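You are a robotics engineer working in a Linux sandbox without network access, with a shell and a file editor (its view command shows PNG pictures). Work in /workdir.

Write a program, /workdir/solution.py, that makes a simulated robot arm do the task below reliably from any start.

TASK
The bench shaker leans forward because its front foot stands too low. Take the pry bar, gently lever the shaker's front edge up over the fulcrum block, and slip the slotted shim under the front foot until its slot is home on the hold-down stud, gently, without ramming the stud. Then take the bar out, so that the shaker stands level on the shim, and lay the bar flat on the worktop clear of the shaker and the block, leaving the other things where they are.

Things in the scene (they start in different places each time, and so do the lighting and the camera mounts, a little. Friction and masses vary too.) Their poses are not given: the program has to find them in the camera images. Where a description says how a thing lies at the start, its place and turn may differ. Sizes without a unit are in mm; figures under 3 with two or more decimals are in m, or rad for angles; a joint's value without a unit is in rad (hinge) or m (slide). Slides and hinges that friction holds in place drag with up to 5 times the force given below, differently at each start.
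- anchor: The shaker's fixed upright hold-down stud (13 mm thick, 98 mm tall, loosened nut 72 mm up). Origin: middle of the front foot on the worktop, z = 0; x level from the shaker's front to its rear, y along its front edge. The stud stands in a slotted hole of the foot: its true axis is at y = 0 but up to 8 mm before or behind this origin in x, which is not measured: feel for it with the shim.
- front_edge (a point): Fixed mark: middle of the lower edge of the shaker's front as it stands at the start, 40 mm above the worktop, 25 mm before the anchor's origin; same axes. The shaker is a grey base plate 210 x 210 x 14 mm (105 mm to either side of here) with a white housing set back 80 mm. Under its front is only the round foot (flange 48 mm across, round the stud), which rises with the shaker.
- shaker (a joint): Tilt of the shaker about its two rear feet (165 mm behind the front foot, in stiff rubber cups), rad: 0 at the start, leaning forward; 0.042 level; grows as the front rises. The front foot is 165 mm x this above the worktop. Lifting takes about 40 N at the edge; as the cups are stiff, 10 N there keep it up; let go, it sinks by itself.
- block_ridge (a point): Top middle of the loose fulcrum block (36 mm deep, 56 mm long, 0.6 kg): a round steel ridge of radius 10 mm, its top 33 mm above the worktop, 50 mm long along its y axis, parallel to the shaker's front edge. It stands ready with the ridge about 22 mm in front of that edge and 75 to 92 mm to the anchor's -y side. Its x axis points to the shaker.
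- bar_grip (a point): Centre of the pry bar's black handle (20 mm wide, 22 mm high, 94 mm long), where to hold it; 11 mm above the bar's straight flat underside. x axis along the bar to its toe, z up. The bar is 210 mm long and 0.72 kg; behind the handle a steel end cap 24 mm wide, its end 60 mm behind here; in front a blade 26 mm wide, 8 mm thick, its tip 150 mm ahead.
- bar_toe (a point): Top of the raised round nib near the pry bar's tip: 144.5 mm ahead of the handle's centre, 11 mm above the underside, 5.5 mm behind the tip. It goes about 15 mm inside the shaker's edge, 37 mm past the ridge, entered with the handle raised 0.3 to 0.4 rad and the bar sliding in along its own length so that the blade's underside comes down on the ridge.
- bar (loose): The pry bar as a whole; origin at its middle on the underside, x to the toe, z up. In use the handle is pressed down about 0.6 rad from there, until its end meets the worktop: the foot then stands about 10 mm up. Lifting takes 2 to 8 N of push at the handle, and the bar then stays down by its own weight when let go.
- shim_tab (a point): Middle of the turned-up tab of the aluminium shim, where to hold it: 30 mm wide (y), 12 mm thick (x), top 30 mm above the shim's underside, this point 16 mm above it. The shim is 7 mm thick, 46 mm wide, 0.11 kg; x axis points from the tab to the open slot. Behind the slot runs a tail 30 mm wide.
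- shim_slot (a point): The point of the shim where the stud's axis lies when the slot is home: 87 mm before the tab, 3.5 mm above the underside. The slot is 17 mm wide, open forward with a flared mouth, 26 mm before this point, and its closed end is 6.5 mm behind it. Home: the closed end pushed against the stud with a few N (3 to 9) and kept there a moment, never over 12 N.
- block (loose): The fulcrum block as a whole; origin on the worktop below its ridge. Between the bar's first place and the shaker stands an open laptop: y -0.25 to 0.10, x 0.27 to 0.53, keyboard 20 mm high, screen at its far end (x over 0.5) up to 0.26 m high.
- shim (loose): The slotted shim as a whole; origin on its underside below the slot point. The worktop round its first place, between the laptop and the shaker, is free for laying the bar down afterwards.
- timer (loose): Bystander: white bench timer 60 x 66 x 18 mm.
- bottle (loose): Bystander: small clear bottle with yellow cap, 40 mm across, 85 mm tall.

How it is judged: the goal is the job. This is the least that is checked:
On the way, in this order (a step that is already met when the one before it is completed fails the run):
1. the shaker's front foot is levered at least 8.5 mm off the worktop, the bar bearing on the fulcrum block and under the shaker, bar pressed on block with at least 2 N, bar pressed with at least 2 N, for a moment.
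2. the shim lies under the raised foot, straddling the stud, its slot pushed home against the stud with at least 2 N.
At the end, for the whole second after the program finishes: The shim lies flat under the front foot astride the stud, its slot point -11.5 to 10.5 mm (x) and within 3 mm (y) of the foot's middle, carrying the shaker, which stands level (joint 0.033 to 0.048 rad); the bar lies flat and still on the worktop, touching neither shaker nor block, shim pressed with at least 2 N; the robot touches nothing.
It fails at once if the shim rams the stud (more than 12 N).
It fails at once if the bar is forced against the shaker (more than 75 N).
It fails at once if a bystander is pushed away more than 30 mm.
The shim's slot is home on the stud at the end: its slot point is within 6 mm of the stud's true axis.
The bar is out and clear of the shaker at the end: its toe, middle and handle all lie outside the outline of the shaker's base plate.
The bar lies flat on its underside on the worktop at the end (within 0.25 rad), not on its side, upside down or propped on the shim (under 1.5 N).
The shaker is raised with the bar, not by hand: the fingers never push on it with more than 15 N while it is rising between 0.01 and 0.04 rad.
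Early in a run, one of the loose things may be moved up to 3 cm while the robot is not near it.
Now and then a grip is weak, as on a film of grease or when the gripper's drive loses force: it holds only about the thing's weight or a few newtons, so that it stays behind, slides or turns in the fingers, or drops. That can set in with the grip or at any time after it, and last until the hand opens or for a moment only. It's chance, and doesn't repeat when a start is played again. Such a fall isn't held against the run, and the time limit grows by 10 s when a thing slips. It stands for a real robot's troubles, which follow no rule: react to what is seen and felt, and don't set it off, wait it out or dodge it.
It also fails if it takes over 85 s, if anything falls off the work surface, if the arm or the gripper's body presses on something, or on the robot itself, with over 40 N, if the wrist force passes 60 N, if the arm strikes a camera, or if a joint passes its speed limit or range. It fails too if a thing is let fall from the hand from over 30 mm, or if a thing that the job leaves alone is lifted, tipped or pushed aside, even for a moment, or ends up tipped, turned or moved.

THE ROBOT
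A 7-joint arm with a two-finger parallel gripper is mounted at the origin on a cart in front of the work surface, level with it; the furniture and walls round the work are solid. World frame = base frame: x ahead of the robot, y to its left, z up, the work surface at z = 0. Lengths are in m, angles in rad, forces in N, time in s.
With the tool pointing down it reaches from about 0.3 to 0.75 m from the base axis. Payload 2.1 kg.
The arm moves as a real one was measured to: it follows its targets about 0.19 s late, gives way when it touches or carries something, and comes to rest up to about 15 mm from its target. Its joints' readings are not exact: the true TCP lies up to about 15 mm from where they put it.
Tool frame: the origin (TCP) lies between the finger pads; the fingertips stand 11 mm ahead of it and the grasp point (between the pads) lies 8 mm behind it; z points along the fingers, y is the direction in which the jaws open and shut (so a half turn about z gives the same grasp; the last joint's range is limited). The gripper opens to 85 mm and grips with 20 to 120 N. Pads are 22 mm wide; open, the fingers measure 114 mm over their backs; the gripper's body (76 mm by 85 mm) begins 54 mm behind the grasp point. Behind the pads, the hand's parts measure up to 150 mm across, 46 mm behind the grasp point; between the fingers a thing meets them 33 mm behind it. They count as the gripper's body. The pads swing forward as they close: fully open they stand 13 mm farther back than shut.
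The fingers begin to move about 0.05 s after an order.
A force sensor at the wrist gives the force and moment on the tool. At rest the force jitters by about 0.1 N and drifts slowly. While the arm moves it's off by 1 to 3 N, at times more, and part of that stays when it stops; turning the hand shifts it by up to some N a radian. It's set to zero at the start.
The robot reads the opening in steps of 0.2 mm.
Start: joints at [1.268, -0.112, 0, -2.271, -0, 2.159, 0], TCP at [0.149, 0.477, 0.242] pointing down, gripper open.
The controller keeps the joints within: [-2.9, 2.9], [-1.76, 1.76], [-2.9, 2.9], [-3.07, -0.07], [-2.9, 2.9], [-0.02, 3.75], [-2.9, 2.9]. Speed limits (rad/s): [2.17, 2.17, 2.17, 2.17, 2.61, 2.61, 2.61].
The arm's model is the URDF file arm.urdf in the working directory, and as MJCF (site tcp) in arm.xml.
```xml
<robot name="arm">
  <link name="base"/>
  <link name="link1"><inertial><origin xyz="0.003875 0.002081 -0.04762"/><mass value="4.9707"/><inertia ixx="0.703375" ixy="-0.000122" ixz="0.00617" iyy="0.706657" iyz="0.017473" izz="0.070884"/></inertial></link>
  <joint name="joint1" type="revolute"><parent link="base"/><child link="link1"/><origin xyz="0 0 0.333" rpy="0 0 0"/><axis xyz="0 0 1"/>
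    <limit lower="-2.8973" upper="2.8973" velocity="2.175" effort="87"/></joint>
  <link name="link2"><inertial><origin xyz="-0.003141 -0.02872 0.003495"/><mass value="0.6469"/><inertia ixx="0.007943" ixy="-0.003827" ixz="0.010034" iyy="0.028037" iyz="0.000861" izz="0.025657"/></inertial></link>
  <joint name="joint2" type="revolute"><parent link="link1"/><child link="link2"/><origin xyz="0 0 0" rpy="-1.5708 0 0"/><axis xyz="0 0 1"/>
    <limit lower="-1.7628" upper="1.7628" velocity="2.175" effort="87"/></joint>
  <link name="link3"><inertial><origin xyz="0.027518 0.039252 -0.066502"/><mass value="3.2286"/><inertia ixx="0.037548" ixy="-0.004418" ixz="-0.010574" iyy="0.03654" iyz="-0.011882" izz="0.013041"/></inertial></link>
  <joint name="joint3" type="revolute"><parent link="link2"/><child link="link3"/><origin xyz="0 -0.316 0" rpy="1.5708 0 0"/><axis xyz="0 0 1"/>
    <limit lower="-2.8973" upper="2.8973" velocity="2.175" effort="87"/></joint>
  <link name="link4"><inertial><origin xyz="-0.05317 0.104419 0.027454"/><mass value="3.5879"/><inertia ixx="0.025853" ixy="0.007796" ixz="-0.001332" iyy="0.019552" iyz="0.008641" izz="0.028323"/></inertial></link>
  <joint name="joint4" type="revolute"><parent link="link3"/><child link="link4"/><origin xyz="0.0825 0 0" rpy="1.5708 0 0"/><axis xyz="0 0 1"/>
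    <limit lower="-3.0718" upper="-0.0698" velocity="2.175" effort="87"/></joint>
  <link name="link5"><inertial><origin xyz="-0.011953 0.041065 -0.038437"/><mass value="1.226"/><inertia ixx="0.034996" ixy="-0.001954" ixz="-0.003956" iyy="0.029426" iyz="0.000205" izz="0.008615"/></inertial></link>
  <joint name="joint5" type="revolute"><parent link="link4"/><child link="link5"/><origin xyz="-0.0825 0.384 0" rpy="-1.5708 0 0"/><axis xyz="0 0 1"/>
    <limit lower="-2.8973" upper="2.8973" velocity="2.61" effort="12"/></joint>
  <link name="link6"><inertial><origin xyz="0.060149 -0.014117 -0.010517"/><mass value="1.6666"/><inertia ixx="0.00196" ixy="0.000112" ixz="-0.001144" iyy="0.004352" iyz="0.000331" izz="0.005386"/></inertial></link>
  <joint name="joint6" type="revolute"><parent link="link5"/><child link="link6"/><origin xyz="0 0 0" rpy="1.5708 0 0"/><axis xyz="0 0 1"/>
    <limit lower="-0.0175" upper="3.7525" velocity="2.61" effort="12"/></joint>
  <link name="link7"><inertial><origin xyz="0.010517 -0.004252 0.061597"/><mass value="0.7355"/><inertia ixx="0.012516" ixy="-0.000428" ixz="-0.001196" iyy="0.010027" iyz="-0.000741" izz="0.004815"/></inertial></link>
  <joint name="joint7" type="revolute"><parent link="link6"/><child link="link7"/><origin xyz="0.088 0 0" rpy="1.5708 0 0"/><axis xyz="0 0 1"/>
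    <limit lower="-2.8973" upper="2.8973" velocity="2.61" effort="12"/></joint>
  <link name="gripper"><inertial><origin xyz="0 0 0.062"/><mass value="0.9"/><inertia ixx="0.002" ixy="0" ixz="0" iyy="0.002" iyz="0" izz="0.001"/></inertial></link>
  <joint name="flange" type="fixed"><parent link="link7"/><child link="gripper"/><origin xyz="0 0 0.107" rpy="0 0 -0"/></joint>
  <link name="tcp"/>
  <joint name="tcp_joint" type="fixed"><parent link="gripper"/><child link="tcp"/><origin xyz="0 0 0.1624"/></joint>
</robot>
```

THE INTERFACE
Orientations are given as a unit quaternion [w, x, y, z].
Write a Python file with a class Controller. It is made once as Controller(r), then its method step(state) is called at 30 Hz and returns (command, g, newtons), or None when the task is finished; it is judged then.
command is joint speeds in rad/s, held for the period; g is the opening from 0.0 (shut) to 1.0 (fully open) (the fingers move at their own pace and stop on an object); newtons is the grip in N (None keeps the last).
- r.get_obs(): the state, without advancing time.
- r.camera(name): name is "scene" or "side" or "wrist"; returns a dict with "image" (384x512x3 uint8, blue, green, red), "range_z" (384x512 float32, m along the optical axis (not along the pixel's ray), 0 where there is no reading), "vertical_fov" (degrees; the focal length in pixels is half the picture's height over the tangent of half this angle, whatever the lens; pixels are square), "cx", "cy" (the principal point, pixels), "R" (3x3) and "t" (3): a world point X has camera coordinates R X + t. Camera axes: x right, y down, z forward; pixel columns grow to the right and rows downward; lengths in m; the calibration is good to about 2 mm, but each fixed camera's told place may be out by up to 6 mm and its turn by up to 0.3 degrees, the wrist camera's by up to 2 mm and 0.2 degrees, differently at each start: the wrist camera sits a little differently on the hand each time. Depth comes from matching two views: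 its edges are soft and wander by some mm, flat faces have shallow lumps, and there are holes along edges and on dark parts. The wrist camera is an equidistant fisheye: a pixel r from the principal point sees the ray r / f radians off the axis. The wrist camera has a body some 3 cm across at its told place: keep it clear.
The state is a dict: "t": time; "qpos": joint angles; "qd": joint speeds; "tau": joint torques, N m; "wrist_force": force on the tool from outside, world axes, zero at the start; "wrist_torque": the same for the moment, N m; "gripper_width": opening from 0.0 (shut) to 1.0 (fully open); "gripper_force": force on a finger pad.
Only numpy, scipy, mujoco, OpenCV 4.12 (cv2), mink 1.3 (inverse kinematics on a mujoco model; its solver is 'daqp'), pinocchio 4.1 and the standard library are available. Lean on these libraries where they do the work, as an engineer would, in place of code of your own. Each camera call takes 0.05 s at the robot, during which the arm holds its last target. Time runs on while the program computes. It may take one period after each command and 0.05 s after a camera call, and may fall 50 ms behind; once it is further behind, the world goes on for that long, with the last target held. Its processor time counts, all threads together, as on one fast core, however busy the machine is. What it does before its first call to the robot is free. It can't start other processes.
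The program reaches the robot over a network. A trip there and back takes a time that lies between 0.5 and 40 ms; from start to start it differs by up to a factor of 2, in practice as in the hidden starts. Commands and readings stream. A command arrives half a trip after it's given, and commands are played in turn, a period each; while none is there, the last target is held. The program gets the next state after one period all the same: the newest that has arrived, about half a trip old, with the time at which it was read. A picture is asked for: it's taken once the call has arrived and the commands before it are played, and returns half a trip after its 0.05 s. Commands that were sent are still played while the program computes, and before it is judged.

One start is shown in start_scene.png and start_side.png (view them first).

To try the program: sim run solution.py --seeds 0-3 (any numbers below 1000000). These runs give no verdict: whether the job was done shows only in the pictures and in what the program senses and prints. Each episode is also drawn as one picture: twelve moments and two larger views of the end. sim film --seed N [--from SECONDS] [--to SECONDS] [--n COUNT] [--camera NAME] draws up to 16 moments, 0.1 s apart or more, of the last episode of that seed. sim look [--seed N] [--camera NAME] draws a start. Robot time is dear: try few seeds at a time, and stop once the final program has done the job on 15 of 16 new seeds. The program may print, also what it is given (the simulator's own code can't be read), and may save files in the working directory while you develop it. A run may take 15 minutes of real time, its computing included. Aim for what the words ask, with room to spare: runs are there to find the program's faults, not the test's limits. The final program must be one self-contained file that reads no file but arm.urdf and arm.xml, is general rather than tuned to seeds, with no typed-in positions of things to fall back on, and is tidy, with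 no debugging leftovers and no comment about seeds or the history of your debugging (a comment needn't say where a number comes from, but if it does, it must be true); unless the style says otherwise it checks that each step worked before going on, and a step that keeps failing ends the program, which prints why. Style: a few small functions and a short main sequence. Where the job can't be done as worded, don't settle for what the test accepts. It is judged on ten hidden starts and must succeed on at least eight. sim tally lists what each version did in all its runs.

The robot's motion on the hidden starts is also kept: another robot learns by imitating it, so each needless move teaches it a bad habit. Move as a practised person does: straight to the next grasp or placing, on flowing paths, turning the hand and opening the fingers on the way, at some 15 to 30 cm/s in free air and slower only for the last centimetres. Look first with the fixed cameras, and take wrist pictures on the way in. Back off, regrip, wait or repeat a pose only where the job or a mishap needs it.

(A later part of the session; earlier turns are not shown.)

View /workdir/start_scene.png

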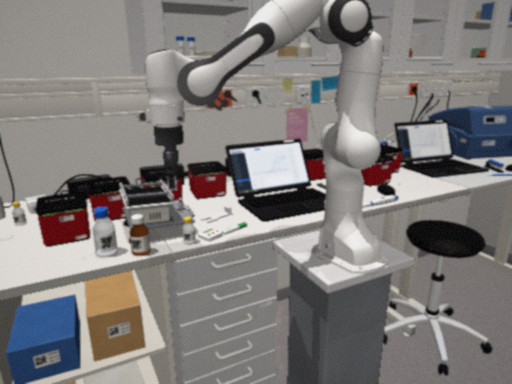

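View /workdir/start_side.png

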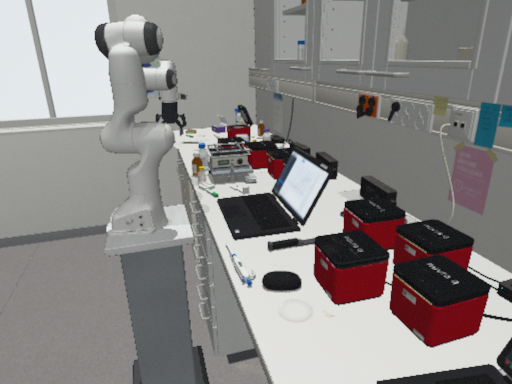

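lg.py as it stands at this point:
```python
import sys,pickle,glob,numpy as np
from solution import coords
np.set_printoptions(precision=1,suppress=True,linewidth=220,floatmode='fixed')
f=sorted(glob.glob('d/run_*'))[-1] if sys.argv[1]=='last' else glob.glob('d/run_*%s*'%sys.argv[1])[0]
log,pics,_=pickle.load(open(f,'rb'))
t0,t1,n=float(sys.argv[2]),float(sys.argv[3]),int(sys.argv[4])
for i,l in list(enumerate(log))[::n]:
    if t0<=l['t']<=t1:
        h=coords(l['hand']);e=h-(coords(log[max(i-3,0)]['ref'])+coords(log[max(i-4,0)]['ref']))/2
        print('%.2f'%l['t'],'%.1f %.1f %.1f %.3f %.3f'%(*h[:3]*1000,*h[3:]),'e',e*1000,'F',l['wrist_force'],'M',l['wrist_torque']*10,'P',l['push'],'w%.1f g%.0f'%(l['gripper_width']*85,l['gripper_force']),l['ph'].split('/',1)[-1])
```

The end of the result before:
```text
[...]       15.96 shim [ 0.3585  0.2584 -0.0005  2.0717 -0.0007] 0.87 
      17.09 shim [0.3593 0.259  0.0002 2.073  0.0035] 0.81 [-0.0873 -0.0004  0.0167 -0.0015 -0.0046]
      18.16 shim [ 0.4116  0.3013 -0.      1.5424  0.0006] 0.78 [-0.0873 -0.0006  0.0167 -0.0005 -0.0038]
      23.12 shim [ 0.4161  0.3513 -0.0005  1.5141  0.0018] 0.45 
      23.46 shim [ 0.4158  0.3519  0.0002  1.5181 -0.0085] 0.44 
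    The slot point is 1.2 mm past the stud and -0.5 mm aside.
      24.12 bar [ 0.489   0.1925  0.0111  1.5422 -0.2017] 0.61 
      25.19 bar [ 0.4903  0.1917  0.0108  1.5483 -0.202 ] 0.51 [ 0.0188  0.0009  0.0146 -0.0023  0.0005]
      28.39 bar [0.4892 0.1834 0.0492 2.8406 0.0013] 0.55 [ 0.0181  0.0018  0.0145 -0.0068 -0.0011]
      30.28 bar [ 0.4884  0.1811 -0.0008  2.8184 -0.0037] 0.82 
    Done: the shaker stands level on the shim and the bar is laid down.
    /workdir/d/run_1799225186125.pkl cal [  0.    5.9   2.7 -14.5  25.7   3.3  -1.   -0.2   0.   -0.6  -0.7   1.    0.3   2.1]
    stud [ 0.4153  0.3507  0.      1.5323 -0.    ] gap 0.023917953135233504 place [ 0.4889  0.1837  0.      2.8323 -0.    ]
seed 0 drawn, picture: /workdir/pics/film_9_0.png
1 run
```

```bash
cd /workdir; python lg.py last 9.5 14.7 3;python lg.py last 17 23.3 4; python lg.py last 24.8 30 4; cat > pv.py <<'E'
import sys,pickle,glob,numpy as np,cv2
f=sorted(glob.glob('d/run_*'))[-1] if sys.argv[1]=='last' else glob.glob('d/run_*%s*'%sys.argv[1])[0]
log,pics,_=pickle.load(open(f,'rb'))
ims=[]
for p in pics[int(sys.argv[2]):int(sys.argv[3])]:
    i=p['image'].copy();cv2.putText(i,'%.1f'%p['obs']['t'],(5,375),0,.7,(0,255,255),2);ims.append(i)
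while len(ims)%4: ims.append(0*ims[0])
cv2.imwrite('a.png',np.vstack([np.hstack(ims[i:i+4]) for i in range(0,len(ims),4)]))
E
python pv.py last 2 18
```

View /workdir/a.png

```text
9.56 457.0 116.3 91.6 1.507 -0.136 e [ 0.4 -0.3  0.9  0.0 -1.5] F [ 0.5 -1.6 -7.5] M [-4.1  1.2 -0.2] P [0.0 0.0 7.1] w17.3 g100 carry_bar/run
9.66 458.9 141.5 97.0 1.521 -0.169 e [ 0.1  0.3  1.3  0.3 -4.3] F [ 0.9 -1.9 -6.3] M [-3.5  1.3  0.1] P [0.0 0.0 7.1] w17.3 g100 carry_bar/run
9.82 462.9 169.3 103.0 1.526 -0.152 e [ 1.7 10.2  3.5 -3.2  9.4] F [ 0.6  0.6 -6.9] M [-2.5  1.1 -0.1] P [0.0 0.0 7.1] w17.3 g100 enter_toe/run
9.93 465.6 174.1 104.1 1.525 -0.107 e [ 1.3  6.9  2.3 -7.5  0.0] F [-0.6  0.4 -7.4] M [ 0.4  1.3 -0.1] P [0.0 0.0 7.1] w17.3 g100 enter_toe/run
10.03 468.6 170.8 104.5 1.525 -0.028 e [ 1.1  0.1  1.1 -9.0  1.3] F [-0.7 -0.1 -8.8] M [-1.0  1.3 -0.0] P [0.0 0.0 7.1] w17.3 g100 enter_toe/run
10.12 472.4 169.0 105.7 1.524 0.052 e [  1.4  -4.6   0.6 -10.7   3.0] F [ 0.3 -1.4 -7.9] M [ 1.6  0.5 -0.1] P [0.0 0.0 7.1] w17.3 g100 enter_toe/run
10.22 475.8 171.3 107.5 1.526 0.131 e [ 1.3 -4.8  0.9 -9.8  2.6] F [-1.5 -0.8 -6.7] M [ 5.4  0.5 -0.2] P [0.0 0.0 7.1] w17.3 g100 enter_toe/run
10.32 478.9 175.8 109.4 1.529 0.209 e [ 0.8 -2.7  1.2 -7.9  1.3] F [ 0.4 -1.3 -6.9] M [ 9.2  0.5 -0.1] P [0.0 0.0 7.1] w17.3 g100 enter_toe/run
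10.43 481.7 180.3 111.1 1.532 0.286 e [ 0.2 -0.6  1.4 -6.2 -0.1] F [ 0.0 -0.7 -6.5] M [12.4  0.7 -0.1] P [0.0 0.0 7.1] w17.3 g100 enter_toe/run
10.53 484.8 183.8 112.4 1.534 0.358 e [ 0.1  0.6  1.6 -5.0  1.8] F [-0.2 -0.7 -6.0] M [14.8  0.4 -0.1] P [0.0 0.0 7.1] w17.3 g101 enter_toe/run
10.62 487.0 186.2 111.7 1.536 0.400 e [ 0.5  1.4  1.5 -3.7  4.1] F [ 0.7 -0.2 -6.4] M [16.9 -0.2  0.2] P [0.0 0.0 7.1] w17.3 g101 enter_toe/run
10.72 487.3 186.5 109.0 1.538 0.408 e [ 0.3  0.7  1.2 -2.3  3.2] F [ 0.0 -1.4 -6.9] M [17.1  0.2 -0.0] P [0.0 0.0 7.1] w17.3 g101 enter_toe/run
10.82 487.6 186.6 106.4 1.539 0.407 e [ 0.6 -0.0  1.5 -1.6  1.9] F [-0.3 -1.9 -6.6] M [16.1  0.2 -0.2] P [0.0 0.0 7.1] w17.3 g101 enter_toe/run
10.93 488.2 187.4 103.4 1.539 0.403 e [ 1.2  0.1  1.3 -1.3 -1.5] F [ 0.0 -1.6 -7.2] M [16.4  0.2 -0.0] P [0.0 0.0 7.1] w17.3 g101 enter_toe/slide_toe_in/wait
11.03 488.3 188.0 100.2 1.539 0.402 e [ 1.3 -0.1  1.0 -1.1 -3.0] F [ 0.0 -1.6 -6.6] M [16.2  0.3 -0.1] P [0.0 0.0 7.1] w17.3 g101 enter_toe/slide_toe_in/wait
11.12 488.1 188.7 97.1 1.539 0.401 e [ 1.0 -0.4  0.6 -1.0 -3.5] F [-0.5 -1.7 -6.9] M [16.0  0.2 -0.1] P [-0.0 -0.7  5.4] w17.3 g101 enter_toe/slide_toe_in/run
11.22 487.7 190.3 94.6 1.539 0.401 e [ 0.6 -0.9  0.2 -0.8 -3.9] F [-0.3 -0.9 -5.3] M [17.6  0.8 -0.4] P [-0.0 -0.9  4.9] w17.3 g101 enter_toe/slide_toe_in/run
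11.32 487.8 193.3 93.3 1.539 0.400 e [ 0.5 -0.9  0.4 -0.8 -4.8] F [-1.0 -1.4 -5.0] M [17.1  0.5 -0.2] P [-0.0 -1.0  4.8] w17.3 g101 enter_toe/slide_toe_in/run
11.43 487.4 196.7 91.8 1.539 0.399 e [ 0.0 -0.7  0.3 -1.3 -6.1] F [ 0.0 -1.5 -6.1] M [17.3  0.3 -0.3] P [-0.0 -1.0  4.8] w17.3 g101 enter_toe/slide_toe_in/run
11.53 487.2 200.0 90.1 1.539 0.398 e [-0.4 -0.6 -0.0 -1.4 -6.5] F [-0.4 -0.8 -5.0] M [17.9  0.4 -0.3] P [-0.0 -1.0  4.8] w17.3 g101 enter_toe/slide_toe_in/run
11.62 487.3 203.4 88.8 1.539 0.398 e [-0.4 -0.5  0.0 -1.4 -6.8] F [-0.5 -0.9 -4.2] M [17.6  0.4 -0.1] P [-0.0 -1.0  4.8] w17.3 g101 enter_toe/slide_toe_in/run
11.72 487.4 206.6 87.5 1.539 0.398 e [-0.4 -0.5  0.1 -1.4 -6.7] F [ 0.2 -1.1 -4.1] M [17.6  0.3 -0.0] P [-0.0 -1.0  4.8] w17.3 g101 enter_toe/slide_toe_in/run
11.82 487.6 209.9 86.2 1.539 0.398 e [-0.3 -0.5  0.1 -1.3 -6.5] F [-0.6 -0.9 -4.4] M [17.5  0.3 -0.2] P [-0.0 -1.0  4.8] w17.3 g101 enter_toe/slide_toe_in/run
11.93 487.7 213.2 84.9 1.539 0.399 e [-0.3 -0.5  0.2 -1.3 -6.3] F [ 0.4 -1.1 -4.3] M [17.5  0.2 -0.1] P [-0.0 -1.0  4.8] w17.3 g101 enter_toe/slide_toe_in/run
12.03 487.9 216.4 83.5 1.539 0.399 e [-0.3 -0.5  0.3 -1.2 -6.1] F [-0.2 -1.4 -5.0] M [17.2  0.4 -0.2] P [-0.0 -1.0  4.8] w17.3 g101 enter_toe/slide_toe_in/run
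12.12 488.0 219.6 82.2 1.539 0.399 e [-0.3 -0.4  0.3 -1.2 -6.0] F [ 0.3 -0.8 -4.6] M [17.6  0.2 -0.1] P [-0.0 -1.0  4.8] w17.3 g101 enter_toe/slide_toe_in/run
12.22 488.1 222.1 81.2 1.539 0.399 e [-0.2  0.0  0.2 -1.0 -5.9] F [-0.2 -0.1 -4.5] M [18.0  0.5 -0.2] P [-0.0 -1.0  4.8] w17.3 g101 enter_toe/slide_toe_in/run
12.39 488.1 223.0 80.9 1.539 0.399 e [-0.2  0.2  0.1 -0.9 -5.8] F [-0.5  0.0 -4.6] M [18.1  0.6 -0.3] P [-0.0 -0.4  4.1] w17.3 g101 press_handle/rock_bar/run
12.49 488.1 223.0 80.9 1.539 0.399 e [-0.3  0.2  0.2 -0.9 -5.3] F [-0.3 -0.1 -4.3] M [17.6  0.3 -0.0] P [-0.0 -0.1  3.7] w17.3 g101 press_handle/rock_bar/run
12.59 488.2 223.6 80.0 1.539 0.392 e [-0.2  1.2 -0.1 -1.2 -3.3] F [-0.3  0.7 -4.4] M [17.1  0.3 -0.1] P [-0.0 -0.0  3.4] w17.3 g101 press_handle/rock_bar/run
12.69 488.2 223.8 77.0 1.539 0.364 e [-0.1  2.7 -1.3 -0.5 -4.5] F [-0.7  0.2 -3.8] M [17.3  0.8 -0.1] P [-0.0 -0.0  3.2] w17.3 g101 press_handle/rock_bar/run
12.79 488.2 222.2 73.5 1.539 0.321 e [ 0.1  2.9 -2.0 -0.2 -7.5] F [-1.0  0.7 -4.1] M [17.3  1.6 -0.1] P [-0.0 -0.0  2.8] w17.3 g101 press_handle/rock_bar/run
12.89 488.1 220.3 70.2 1.539 0.278 e [ 0.2  2.8 -2.4 -0.1 -9.9] F [-0.7 -0.3 -4.1] M [15.6  0.8 -0.1] P [-0.0 -0.0  3.0] w17.3 g101 press_handle/rock_bar/run
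12.99 488.1 218.5 67.0 1.539 0.238 e [ 0.3  2.7 -2.6 -0.3 -9.9] F [-0.5 -0.5 -3.7] M [15.0  1.3 -0.1] P [-0.0 -0.0  2.9] w17.3 g101 press_handle/rock_bar/run
13.09 488.2 216.7 64.1 1.539 0.200 e [ 0.4  2.4 -2.3 -0.3 -8.5] F [ 0.1  0.4 -4.0] M [13.1  0.9 -0.1] P [-0.0 -0.0  2.8] w17.3 g101 press_handle/rock_bar/run
13.19 488.2 214.7 61.1 1.538 0.162 e [ 0.4  1.9 -2.2 -0.5 -6.7] F [-0.0  0.2 -3.4] M [11.6  0.7 -0.1] P [-0.0 -0.0  2.6] w17.3 g101 press_handle/rock_bar/run
13.29 488.2 212.9 58.0 1.538 0.124 e [ 0.5  1.4 -2.1 -0.6 -5.4] F [ 0.1 -0.4 -4.4] M [10.4  0.6 -0.2] P [-0.0 -0.0  2.8] w17.3 g101 press_handle/rock_bar/run
13.39 488.1 211.2 54.8 1.538 0.086 e [ 0.4  0.9 -2.1 -0.6 -4.1] F [ 0.3 -0.4 -3.9] M [ 8.9  0.5 -0.2] P [-0.0 -0.0  2.9] w17.3 g101 press_handle/rock_bar/run
13.49 488.2 210.6 53.4 1.539 0.048 e [ 0.6  1.4 -0.2  0.6 -2.9] F [-1.4  1.4 -0.8] M [ 3.2  3.2 -0.6] P [-0.0 -0.0  0.8] w17.3 g101 press_handle/rock_bar/run
13.59 488.1 210.3 52.3 1.540 0.012 e [0.5 2.0 2.0 1.4 0.9] F [ 1.6  1.9 -2.9] M [-2.7 -2.5 -1.6] P [-0.0 -0.0  1.0] w17.3 g101 press_handle/rock_bar/run
13.69 488.0 209.7 48.8 1.539 -0.025 e [0.4 2.2 1.9 0.7 3.0] F [ 1.7  1.9 -1.5] M [-4.3 -3.3 -1.8] P [-0.0 -0.0  1.8] w17.3 g101 press_handle/rock_bar/run
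13.79 488.2 208.7 45.0 1.540 -0.064 e [0.7 2.0 1.4 1.7 3.6] F [-0.3  0.2  0.2] M [-4.0 -0.1 -0.9] P [-0.0 -0.0  0.9] w17.3 g101 press_handle/rock_bar/run
13.89 488.4 208.0 41.8 1.542 -0.104 e [0.9 1.8 1.5 2.8 3.5] F [ 0.5  1.3 -1.3] M [-5.7 -1.1 -1.3] P [-0.0 -0.0  0.6] w17.3 g101 press_handle/rock_bar/run
13.99 488.4 207.3 38.0 1.542 -0.143 e [0.9 1.5 1.2 3.0 3.6] F [-0.1  1.3  0.8] M [-6.3 -0.9 -1.4] P [-0.0 -0.0  0.2] w17.3 g101 press_handle/rock_bar/run
14.09 488.4 206.8 34.3 1.542 -0.182 e [0.9 1.3 0.8 3.3 3.2] F [-0.5  1.2  0.5] M [-6.9 -0.2 -1.2] P [-0.0 -0.0 -0.2] w17.3 g101 press_handle/rock_bar/run
14.19 488.4 206.5 31.2 1.543 -0.216 e [0.9 1.1 0.4 3.6 1.0] F [ 0.5  1.0 -0.6] M [-5.8 -0.7 -1.4] P [-0.0 -0.0 -0.1] w17.3 g101 press_handle/rock_bar/run
14.29 488.4 206.3 29.8 1.542 -0.230 e [0.9 1.0 0.2 3.2 0.1] F [-1.4  0.4  2.6] M [-7.0  4.8  0.4] P [-0.0 -0.0  0.0] w17.3 g102 release/wait
14.39 488.4 206.3 29.8 1.542 -0.231 e [0.5 0.5 0.2 1.7 0.2] F [-1.5 -0.3  3.3] M [-9.0  4.7  0.1] P [-0.0 -0.0  0.0] w17.3 g102 release/wait
14.49 488.6 206.1 29.9 1.544 -0.229 e [ 0.2 -0.2  0.1  1.6  1.2] F [ 0.2  1.4 -0.4] M [-6.7  0.3 -0.5] P [-0.0 -0.0  0.0] w17.3 g101 release/wait
14.59 488.2 205.7 29.6 1.541 -0.229 e [-0.2 -0.6 -0.3 -1.1  1.2] F [-0.3 -1.0 -0.3] M [-3.4  1.2 -0.1] P [-0.0 -0.0  0.0] w30.5 g0 rise/run
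14.69 488.4 204.5 29.5 1.540 -0.228 e [-0.0 -1.8 -0.4 -2.6  1.8] F [-0.2 -1.0 -0.4] M [-3.3  1.0 -0.1] P [-0.0 -0.0  0.0] w45.1 g0 rise/run
17.02 400.8 182.3 16.3 2.071 -0.001 e [ 0.6  0.3  0.9 -0.3 -0.7] F [ 0.3 -1.4 -0.1] M [ 0.7  1.0 -0.2] P [-0.0 -0.0  0.0] w32.9 g0 pick/wait
17.23 401.3 182.6 16.8 2.071 -0.001 e [ 1.0  0.5  1.3 -0.2 -0.6] F [-0.3 -1.4  2.4] M [-0.2  2.8 -0.0] P [-0.0 -0.0 -1.1] w27.6 g100 line_up_shim/run
17.36 401.3 182.6 16.8 2.066 -0.001 e [ 0.9  0.1  1.3  2.4 -0.5] F [-0.4 -1.9  1.7] M [-0.6  2.2  0.3] P [-0.0 -0.0 -1.4] w27.6 g100 line_up_shim/run
17.49 401.6 184.6 16.8 2.013 -0.001 e [ 0.2 -1.3  1.2  2.8 -0.4] F [ 0.1 -1.6  0.4] M [-0.6  1.8  0.2] P [-0.0 -0.0 -1.5] w27.6 g99 line_up_shim/run
17.62 403.1 190.3 16.8 1.917 -0.002 e [-0.1 -1.2  1.0 -2.4  0.0] F [-0.0 -0.3  0.3] M [0.1 1.5 0.0] P [-0.0 -0.0 -1.5] w27.6 g99 line_up_shim/run
17.76 404.7 196.5 16.8 1.820 -0.002 e [-0.3 -0.8  0.7 -4.8  0.2] F [-0.9 -1.4  0.6] M [0.2 1.4 0.0] P [-0.0 -0.0 -1.5] w27.6 g99 line_up_shim/run
17.89 406.3 202.3 16.8 1.725 -0.003 e [-0.4 -0.8  0.5 -5.7  0.5] F [0.5 0.0 1.0] M [0.1 1.1 0.0] P [-0.0 -0.0 -1.5] w27.6 g99 line_up_shim/run
18.02 408.0 208.0 16.8 1.631 -0.003 e [-0.5 -0.9  0.3 -6.1  0.8] F [-1.0 -1.6  0.6] M [ 0.1  1.1 -0.1] P [-0.0 -0.0 -1.5] w27.6 g99 line_up_shim/run
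18.16 409.5 213.5 16.8 1.549 -0.003 e [-0.5 -0.9  0.1 -9.7  1.2] F [-0.7 -1.6  0.2] M [ 0.2  1.1 -0.2] P [-0.0 -0.0 -1.5] w27.6 g99 push_shim_home/wait
18.36 410.4 218.6 16.8 1.518 -0.004 e [ -0.2   0.2   0.0 -13.4   1.1] F [-0.2 -2.0  1.5] M [-0.6  0.7 -0.3] P [-0.0 -0.0 -1.5] w27.6 g99 push_shim_home/wait
18.49 410.6 220.4 16.8 1.522 -0.004 e [-0.2 -1.2  0.0 -9.4  1.0] F [-0.0 -1.8  1.2] M [-0.8  0.4 -0.2] P [-0.0 -0.0 -1.5] w27.6 g99 push_shim_home/run
18.62 410.9 222.7 16.8 1.526 -0.003 e [-0.1 -1.7  0.0 -5.0  1.2] F [-0.7 -1.0  0.3] M [-0.5  0.6 -0.1] P [-0.0 -0.0 -1.5] w27.6 g99 push_shim_home/run
18.76 411.0 225.5 16.8 1.529 -0.003 e [-0.0 -1.8  0.0 -2.7  1.3] F [-0.3 -1.7  1.1] M [-0.4  0.6 -0.2] P [-0.0 -0.0 -1.5] w27.6 g99 push_shim_home/run
18.89 411.2 228.8 16.7 1.530 -0.003 e [-0.1 -1.6  0.0 -1.8  1.3] F [ 0.4 -1.9  1.0] M [-0.5  0.4 -0.1] P [-0.0 -0.0 -1.5] w27.6 g99 push_shim_home/run
19.02 411.3 232.3 16.7 1.530 -0.003 e [-0.1 -1.4  0.0 -1.4  1.2] F [-0.2 -2.0  0.8] M [-0.4  0.5 -0.1] P [-0.0 -0.0 -1.5] w27.6 g99 push_shim_home/run
19.16 411.4 235.6 16.7 1.531 -0.003 e [-0.1 -1.3 -0.0 -1.3  1.2] F [-0.7 -1.7  1.1] M [-0.4  0.6 -0.0] P [-0.0 -0.0 -1.5] w27.6 g99 push_shim_home/run
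19.29 411.5 238.9 16.7 1.531 -0.003 e [-0.1 -1.3 -0.0 -1.2  1.2] F [-0.6 -1.7  0.6] M [-0.3  0.5 -0.2] P [-0.0 -0.0 -1.5] w27.6 g99 push_shim_home/run
19.43 411.6 242.3 16.7 1.531 -0.003 e [-0.1 -1.3 -0.0 -1.2  1.1] F [-0.1 -1.5  0.6] M [-0.3  0.5 -0.2] P [-0.0 -0.0 -1.5] w27.6 g99 push_shim_home/run
19.56 411.7 245.6 16.7 1.531 -0.003 e [-0.1 -1.3 -0.0 -1.1  1.1] F [ 0.4 -1.6  1.0] M [-0.3  0.4 -0.2] P [-0.0 -0.0 -1.5] w27.6 g99 push_shim_home/run
19.69 411.6 248.8 16.7 1.531 -0.002 e [-0.3 -1.3 -0.0 -0.4  1.5] F [-0.4 -1.9  0.7] M [-0.4  0.7 -0.1] P [-0.0 -0.0 -1.5] w27.6 g99 push_shim_home/run
19.82 411.7 252.1 16.7 1.531 -0.002 e [-0.4 -1.3 -0.0 -0.3  1.4] F [-0.6 -1.9  0.6] M [-0.2  0.7 -0.2] P [-0.0 -0.0 -1.5] w27.6 g99 push_shim_home/run
19.96 411.8 254.8 16.7 1.531 -0.003 e [-0.4 -1.0 -0.0 -0.4  1.2] F [-0.4 -1.6  1.4] M [-0.2  0.9 -0.0] P [-0.0 -0.0 -1.5] w27.6 g99 push_shim_home/run
20.09 411.9 256.1 16.7 1.532 -0.003 e [-0.4 -1.1 -0.0 -0.3  1.2] F [-0.1 -1.4  1.1] M [-0.3  0.9  0.0] P [-0.0 -0.0 -1.5] w27.6 g99 push_shim_home/run
20.23 411.9 257.1 16.7 1.532 -0.003 e [-0.4 -1.2 -0.0 -0.2  1.2] F [-0.6 -1.6  0.9] M [-0.5  0.9 -0.0] P [-0.0 -0.0 -1.5] w27.6 g99 push_shim_home/run
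20.36 412.0 258.4 16.7 1.532 -0.003 e [-0.4 -1.1 -0.0 -0.2  1.1] F [-0.6 -2.0  0.9] M [-0.6  1.0 -0.1] P [-0.0 -0.0 -1.5] w27.6 g99 push_shim_home/run
20.49 412.0 259.7 16.7 1.532 -0.003 e [-0.4 -1.0 -0.0 -0.2  1.1] F [-0.3 -1.9  0.8] M [-0.6  0.8 -0.1] P [-0.0 -0.0 -1.5] w27.6 g99 push_shim_home/run
20.62 412.1 261.0 16.7 1.532 -0.003 e [-0.4 -0.9 -0.0 -0.1  1.0] F [ 0.1 -1.7  0.7] M [-0.4  0.9 -0.0] P [-0.0 -0.0 -1.5] w27.6 g99 push_shim_home/run
20.76 412.1 262.3 16.7 1.532 -0.003 e [-0.4 -0.9 -0.0 -0.1  1.0] F [-0.3 -1.6  0.9] M [-0.5  0.9 -0.1] P [-0.0 -0.0 -1.5] w27.6 g99 push_shim_home/run
20.89 412.1 263.1 16.7 1.531 -0.002 e [-0.4 -1.2 -0.0 -0.4  1.3] F [ 0.1 -3.4  1.0] M [-4.4 -0.4 -0.2] P [-0.0 -0.0 -1.5] w27.6 g99 push_shim_home/run
21.02 412.1 263.1 16.7 1.531 -0.002 e [-0.5 -2.4 -0.0 -0.7  1.9] F [-0.3 -3.5  1.6] M [-5.5  0.1  0.2] P [-0.0 -0.0 -1.5] w27.6 g99 push_shim_home/run
21.16 412.1 263.2 16.8 1.531 -0.001 e [-0.5 -3.6  0.0 -1.0  2.5] F [-0.4 -4.0  1.7] M [-6.1  0.6  0.4] P [-0.0 -0.0 -1.5] w27.6 g99 push_shim_home/run
21.29 412.1 263.2 16.8 1.531 -0.000 e [-0.6 -4.7  0.0 -1.3  3.3] F [-0.4 -4.4  1.9] M [-7.7  0.6  0.3] P [-0.0 -0.0 -1.5] w27.6 g99 push_shim_home/run
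21.43 412.1 263.2 16.8 1.530 0.001 e [-0.6 -5.9  0.0 -1.4  4.6] F [-0.3 -5.0  2.2] M [-9.2  0.6  0.2] P [ 0.1  2.6 -1.5] w27.6 g99 push_shim_home
21.56 413.5 263.4 17.3 1.540 0.003 e [1.3 0.1 0.5 9.7 2.9] F [-2.4 -3.9  0.0] M [-6.0  8.3  1.9] P [ 0.2  4.8 -1.5] w27.6 g99 push_shim_home
21.69 412.7 263.4 16.9 1.537 0.004 e [0.5 0.1 0.1 6.6 3.4] F [-0.9 -5.6  0.9] M [-10.1   2.7   0.5] P [ 0.2  5.8 -1.5] w27.6 g99 push_shim_home
21.82 412.6 263.4 16.8 1.536 0.003 e [0.5 0.2 0.0 5.7 2.5] F [-0.5 -6.7  1.6] M [-13.0   3.4   0.8] P [ 0.2  6.3 -1.5] w27.6 g99 push_shim_home
21.96 412.2 263.4 16.8 1.530 0.001 e [ 0.1  0.2  0.0 -0.3  0.3] F [-1.3 -7.0  2.2] M [-14.9   4.1   1.3] P [ 0.2  6.4 -1.5] w27.6 g99 push_shim_home
22.09 412.1 263.4 16.8 1.528 0.000 e [-0.0  0.2  0.0 -2.5 -0.3] F [-1.4 -7.3  2.3] M [-15.3   3.6   1.2] P [ 0.2  6.2 -1.5] w27.6 g99 push_shim_home
22.23 412.0 263.4 16.8 1.528 0.000 e [-0.1  0.2  0.0 -2.9 -0.1] F [-1.3 -7.3  2.1] M [-15.2   3.4   1.2] P [ 0.2  6.1 -1.5] w27.6 g99 push_shim_home
22.36 412.0 263.4 16.8 1.528 0.001 e [-0.1  0.2  0.0 -2.7  0.1] F [-1.3 -7.1  2.2] M [-15.1   3.4   0.9] P [ 0.1  2.5 -0.6] w27.6 g99 release/wait
22.49 412.0 263.2 16.8 1.526 0.001 e [-0.1 -0.2 -0.0 -1.4  0.2] F [-1.7 -3.0  1.2] M [-3.4  4.2  1.1] P [ 0.0  0.5 -0.1] w27.6 g99 release/wait
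22.62 411.9 263.1 16.8 1.526 0.001 e [-0.1 -0.3 -0.0 -1.4  0.2] F [-0.1 -1.2  0.1] M [ 1.2  0.7 -0.1] P [ 0.0  0.1 -0.0] w40.8 g0 rise/run
22.76 412.0 263.2 16.9 1.526 0.001 e [-0.1 -0.2 -0.1 -1.4  0.1] F [-0.5 -1.2 -0.3] M [ 0.8  1.1 -0.0] P [ 0.0  0.0 -0.0] w55.4 g0 rise/run
22.89 412.0 263.2 21.9 1.526 0.001 e [-0.0 -0.2 -1.6 -1.2  0.4] F [ 0.5  0.0 -1.7] M [ 1.1  0.8 -0.0] P [ 0.0  0.0 -0.0] w55.7 g0 rise/run
23.02 412.1 263.3 41.4 1.526 0.001 e [ 0.2  0.0 -1.3 -1.1  0.3] F [-1.7 -0.6 -1.3] M [ 1.0  1.0 -0.1] P [ 0.0  0.0 -0.0] w55.7 g0 rise/run
23.23 412.2 263.4 76.4 1.525 -0.000 e [ 0.3  0.2 11.5 -1.7 -1.1] F [-1.2 -0.5  1.5] M [ 1.1  0.9 -0.1] P [ 0.0  0.0 -0.0] w55.7 g0 find_anywhere/search
24.89 489.9 205.2 28.5 1.540 -0.200 e [ 0.4 -2.0 -0.2 -2.6  1.7] F [-0.4 -0.8 -0.9] M [-2.7  1.1 -0.1] P [ 0.0  0.0 -0.0] w46.1 g0 pick/wait
25.02 489.9 206.3 28.5 1.541 -0.201 e [ 0.5 -1.1  0.1 -1.3  1.0] F [ 0.2 -1.4 -0.6] M [-2.9  0.7 -0.0] P [ 0.0  0.0 -0.0] w37.7 g0 pick/wait
25.16 489.4 207.4 28.5 1.543 -0.201 e [-0.0  0.0  0.1  0.8  0.4] F [-4.3 -7.2 12.6] M [-13.5  11.8   6.1] P [ 0.0  0.0 -0.0] w18.5 g60 pick/wait
25.36 489.7 207.2 28.9 1.547 -0.202 e [ 0.3 -0.1  0.5  4.4  0.1] F [-2.6 -3.0  2.3] M [-6.5  7.2  2.8] P [ 0.0  0.0 -2.9] w17.5 g99 withdraw_toe/rock_bar/run
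25.49 489.5 207.3 28.9 1.547 -0.194 e [ 0.0 -0.1 -0.3  4.6 -2.1] F [ 0.1 -1.3  1.8] M [0.3 0.5 0.6] P [ 0.0  0.0 -3.2] w17.5 g99 withdraw_toe/rock_bar/run
25.62 489.0 207.2 30.9 1.543 -0.155 e [-0.6 -0.3 -1.9 -0.8 -3.1] F [-1.3 -2.6  2.7] M [6.0 2.1 0.7] P [ 0.0  0.0 -1.9] w17.5 g99 withdraw_toe/rock_bar/run
25.76 489.0 207.8 36.7 1.543 -0.099 e [-0.8 -0.1 -1.0 -2.8 -1.8] F [-0.7 -1.0  1.8] M [4.0 1.6 0.6] P [ 0.0  0.0 -2.5] w17.5 g99 withdraw_toe/rock_bar/run
25.89 488.8 208.6 41.0 1.541 -0.043 e [-1.0  0.0 -1.3 -4.7 -1.4] F [-1.1 -1.7  2.0] M [6.5 2.6 0.6] P [ 0.0  0.0 -1.8] w17.5 g99 withdraw_toe/rock_bar/run
26.02 488.8 209.6 46.2 1.542 0.012 e [-1.0  0.1 -0.9 -3.7 -2.5] F [-1.3 -1.9  1.2] M [6.9 2.9 0.7] P [ 0.0  0.0 -2.5] w17.5 g99 withdraw_toe/rock_bar/run
26.16 488.6 210.8 51.0 1.542 0.067 e [-1.3  0.1 -0.7 -4.1 -3.5] F [ 0.3 -2.6 -0.3] M [8.0 1.5 0.1] P [ 0.0  0.0 -2.0] w17.5 g99 withdraw_toe/rock_bar/run
26.29 488.7 212.1 55.5 1.542 0.121 e [-1.3  0.0 -0.7 -4.2 -4.7] F [-1.2 -1.5  1.4] M [9.0 3.1 0.3] P [ 0.0  0.0 -1.8] w17.5 g99 withdraw_toe/rock_bar/run
26.43 489.1 214.4 60.1 1.542 0.175 e [-0.9  0.6 -0.5 -3.6 -6.7] F [-0.2 -1.9  1.0] M [10.8  2.2  0.1] P [ 0.0  0.0 -1.9] w17.5 g99 withdraw_toe/rock_bar/run
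26.56 489.7 217.2 64.3 1.542 0.229 e [-0.5  1.4 -0.8 -3.7 -9.0] F [-0.4 -0.7  0.8] M [13.2  2.3 -0.2] P [0.0 0.0 5.5] w17.5 g99 withdraw_toe/run
26.69 490.5 219.7 70.0 1.544 0.277 e [ 0.3  3.1  0.8 -2.6 -6.7] F [-0.2  1.5 -6.1] M [14.5  0.3  0.0] P [0.0 0.0 6.8] w17.5 g98 withdraw_toe/run
26.82 490.8 215.4 73.3 1.543 0.299 e [ 0.7  2.6  0.4 -3.2 -0.5] F [-1.3 -0.1 -6.6] M [15.1  0.8 -0.1] P [0.0 0.0 7.0] w17.5 g98 withdraw_toe/run
26.96 491.0 205.2 76.6 1.543 0.300 e [ 1.1  0.6  0.1 -3.5  0.0] F [-0.6 -1.0 -6.0] M [13.8  1.0 -0.2] P [0.0 0.0 7.1] w17.5 g98 withdraw_toe/run
27.09 491.4 193.3 80.3 1.543 0.299 e [ 1.7 -1.2  0.0 -3.2 -1.4] F [ 0.9 -1.2 -7.2] M [12.8  0.5 -0.1] P [0.0 0.0 7.1] w17.5 g98 withdraw_toe/run
27.23 490.9 182.3 83.8 1.544 0.299 e [ 1.4 -1.9 -0.2 -3.0 -1.4] F [-0.1 -1.2 -6.8] M [12.4  0.5  0.0] P [0.0 0.0 7.1] w17.5 g98 lower_bar/run
27.36 489.5 174.8 86.6 1.568 0.294 e [ 1.2 -2.5 -0.1 -9.1  1.0] F [ 0.3 -2.2 -7.0] M [ 9.7  0.1 -0.5] P [0.0 0.0 7.1] w17.5 g98 lower_bar/run
27.49 485.0 178.4 86.1 1.699 0.265 e [ 1.2 -2.4 -0.0 -9.6  2.0] F [ 0.4 -0.6 -5.3] M [ 9.9  1.2 -0.1] P [0.0 0.0 7.1] w17.5 g98 lower_bar/run
27.62 477.7 187.5 83.5 1.891 0.220 e [-0.2 -0.3 -0.4  0.8  0.3] F [-0.8 -0.7 -5.9] M [10.2  4.2 -0.2] P [0.0 0.0 7.1] w17.5 g98 lower_bar/run
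27.76 471.5 192.9 81.2 2.078 0.176 e [-1.3  0.7 -0.5  4.7 -0.8] F [-0.7  0.2 -6.3] M [ 8.1  5.3 -0.2] P [0.0 0.0 7.1] w17.5 g98 lower_bar/run
27.89 467.9 194.2 79.2 2.261 0.134 e [-1.2  0.0 -0.4  3.7 -0.6] F [ 0.4 -1.3 -7.1] M [5.6 5.2 0.0] P [0.0 0.0 7.1] w17.5 g98 lower_bar/run
28.02 466.4 193.2 77.3 2.428 0.091 e [ -0.9  -0.8  -0.1 -12.7  -0.2] F [ 1.2 -0.1 -6.8] M [ 3.8  4.1 -0.0] P [0.0 0.0 7.1] w17.5 g98 lower_bar/run
28.16 466.9 190.5 75.9 2.592 0.050 e [ -0.8  -1.6   0.8 -31.7   1.5] F [ 0.8 -0.9 -7.4] M [ 1.4  3.6 -0.1] P [0.0 0.0 7.1] w17.5 g98 lower_bar/run
28.29 469.4 187.8 72.7 2.769 0.013 e [-0.3 -1.9  2.1 -7.8 -0.4] F [-0.0 -0.6 -5.8] M [0.3 1.6 0.6] P [0.0 0.0 7.1] w17.5 g98 lower_bar/run
28.48 471.3 187.7 54.6 2.837 -0.000 e [ 0.6 -1.0 -4.2  8.6 -1.0] F [-0.4 -1.0 -7.1] M [ 0.4  1.4 -0.1] P [0.0 0.0 7.1] w17.5 g98 lower_bar/run
28.62 469.9 188.3 39.1 2.839 -0.003 e [-0.8 -0.3 -4.2  8.7 -3.2] F [ 0.3 -0.4 -8.1] M [ 0.7  2.0 -0.1] P [0.0 0.0 7.1] w17.5 g98 lower_bar/run
28.75 470.3 188.5 27.7 2.835 -0.002 e [-0.5  0.2 -1.4  6.0 -2.2] F [-0.6 -0.8 -6.7] M [ 0.6  1.4 -0.1] P [0.0 0.0 7.1] w17.5 g98 lower_bar/run
28.88 471.0 188.1 19.5 2.827 -0.002 e [-0.1  0.4  0.3  0.7 -0.8] F [-0.6 -1.3 -7.4] M [ 0.3  1.5 -0.1] P [0.0 0.0 7.1] w17.5 g98 lower_bar/run
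29.02 471.1 187.6 15.5 2.824 -0.002 e [-0.0  0.1  0.8 -1.4 -0.6] F [ 0.7 -0.4 -7.0] M [ 0.4  1.5 -0.1] P [0.0 0.0 7.1] w17.5 g98 lower_bar/run
29.15 471.2 187.1 14.6 2.823 -0.002 e [ 0.0 -0.4  1.1 -2.4 -0.5] F [ 0.5 -0.9 -7.2] M [ 0.4  1.6 -0.0] P [0.0 0.0 2.4] w17.5 g98 lower_bar/wait
29.28 471.3 186.3 14.2 2.822 -0.002 e [ 0.1 -1.2  0.6 -3.6 -0.8] F [-1.7 -1.1 -0.2] M [-1.6  6.7 -0.2] P [ 0.0  0.0 -0.4] w17.5 g99 lower_bar/wait
29.42 471.3 186.3 14.1 2.822 -0.002 e [ 0.1 -0.7  0.3 -1.7 -0.2] F [-1.2  0.1  1.4] M [ 1.2  5.2 -0.3] P [ 0.0  0.0 -0.1] w17.5 g99 release/wait
29.55 471.0 185.9 13.9 2.820 -0.003 e [-0.3 -0.5 -0.2 -2.2 -0.7] F [-0.1 -0.4 -1.3] M [ 0.1  2.1 -0.3] P [ 0.0  0.0 -0.0] w21.1 g0 release/wait
29.68 470.8 185.8 13.8 2.820 -0.003 e [-0.4 -0.5 -0.3 -2.1 -1.0] F [ 0.2 -0.4 -0.2] M [ 0.3  1.4 -0.1] P [ 0.0  0.0 -0.0] w40.8 g0 rise/run
29.82 471.2 186.0 15.1 2.820 -0.002 e [-0.1 -0.4 -1.0 -2.1 -0.3] F [ 0.2  0.4 -1.2] M [ 0.4  1.3 -0.1] P [ 0.0  0.0 -0.0] w46.1 g0 rise/run
29.95 471.7 186.2 27.7 2.820 -0.002 e [ 0.5 -0.1 -2.2 -1.7  0.0] F [ 0.7  0.5 -2.4] M [ 0.3  1.2 -0.1] P [ 0.0  0.0 -0.0] w46.1 g0 rise/run
```

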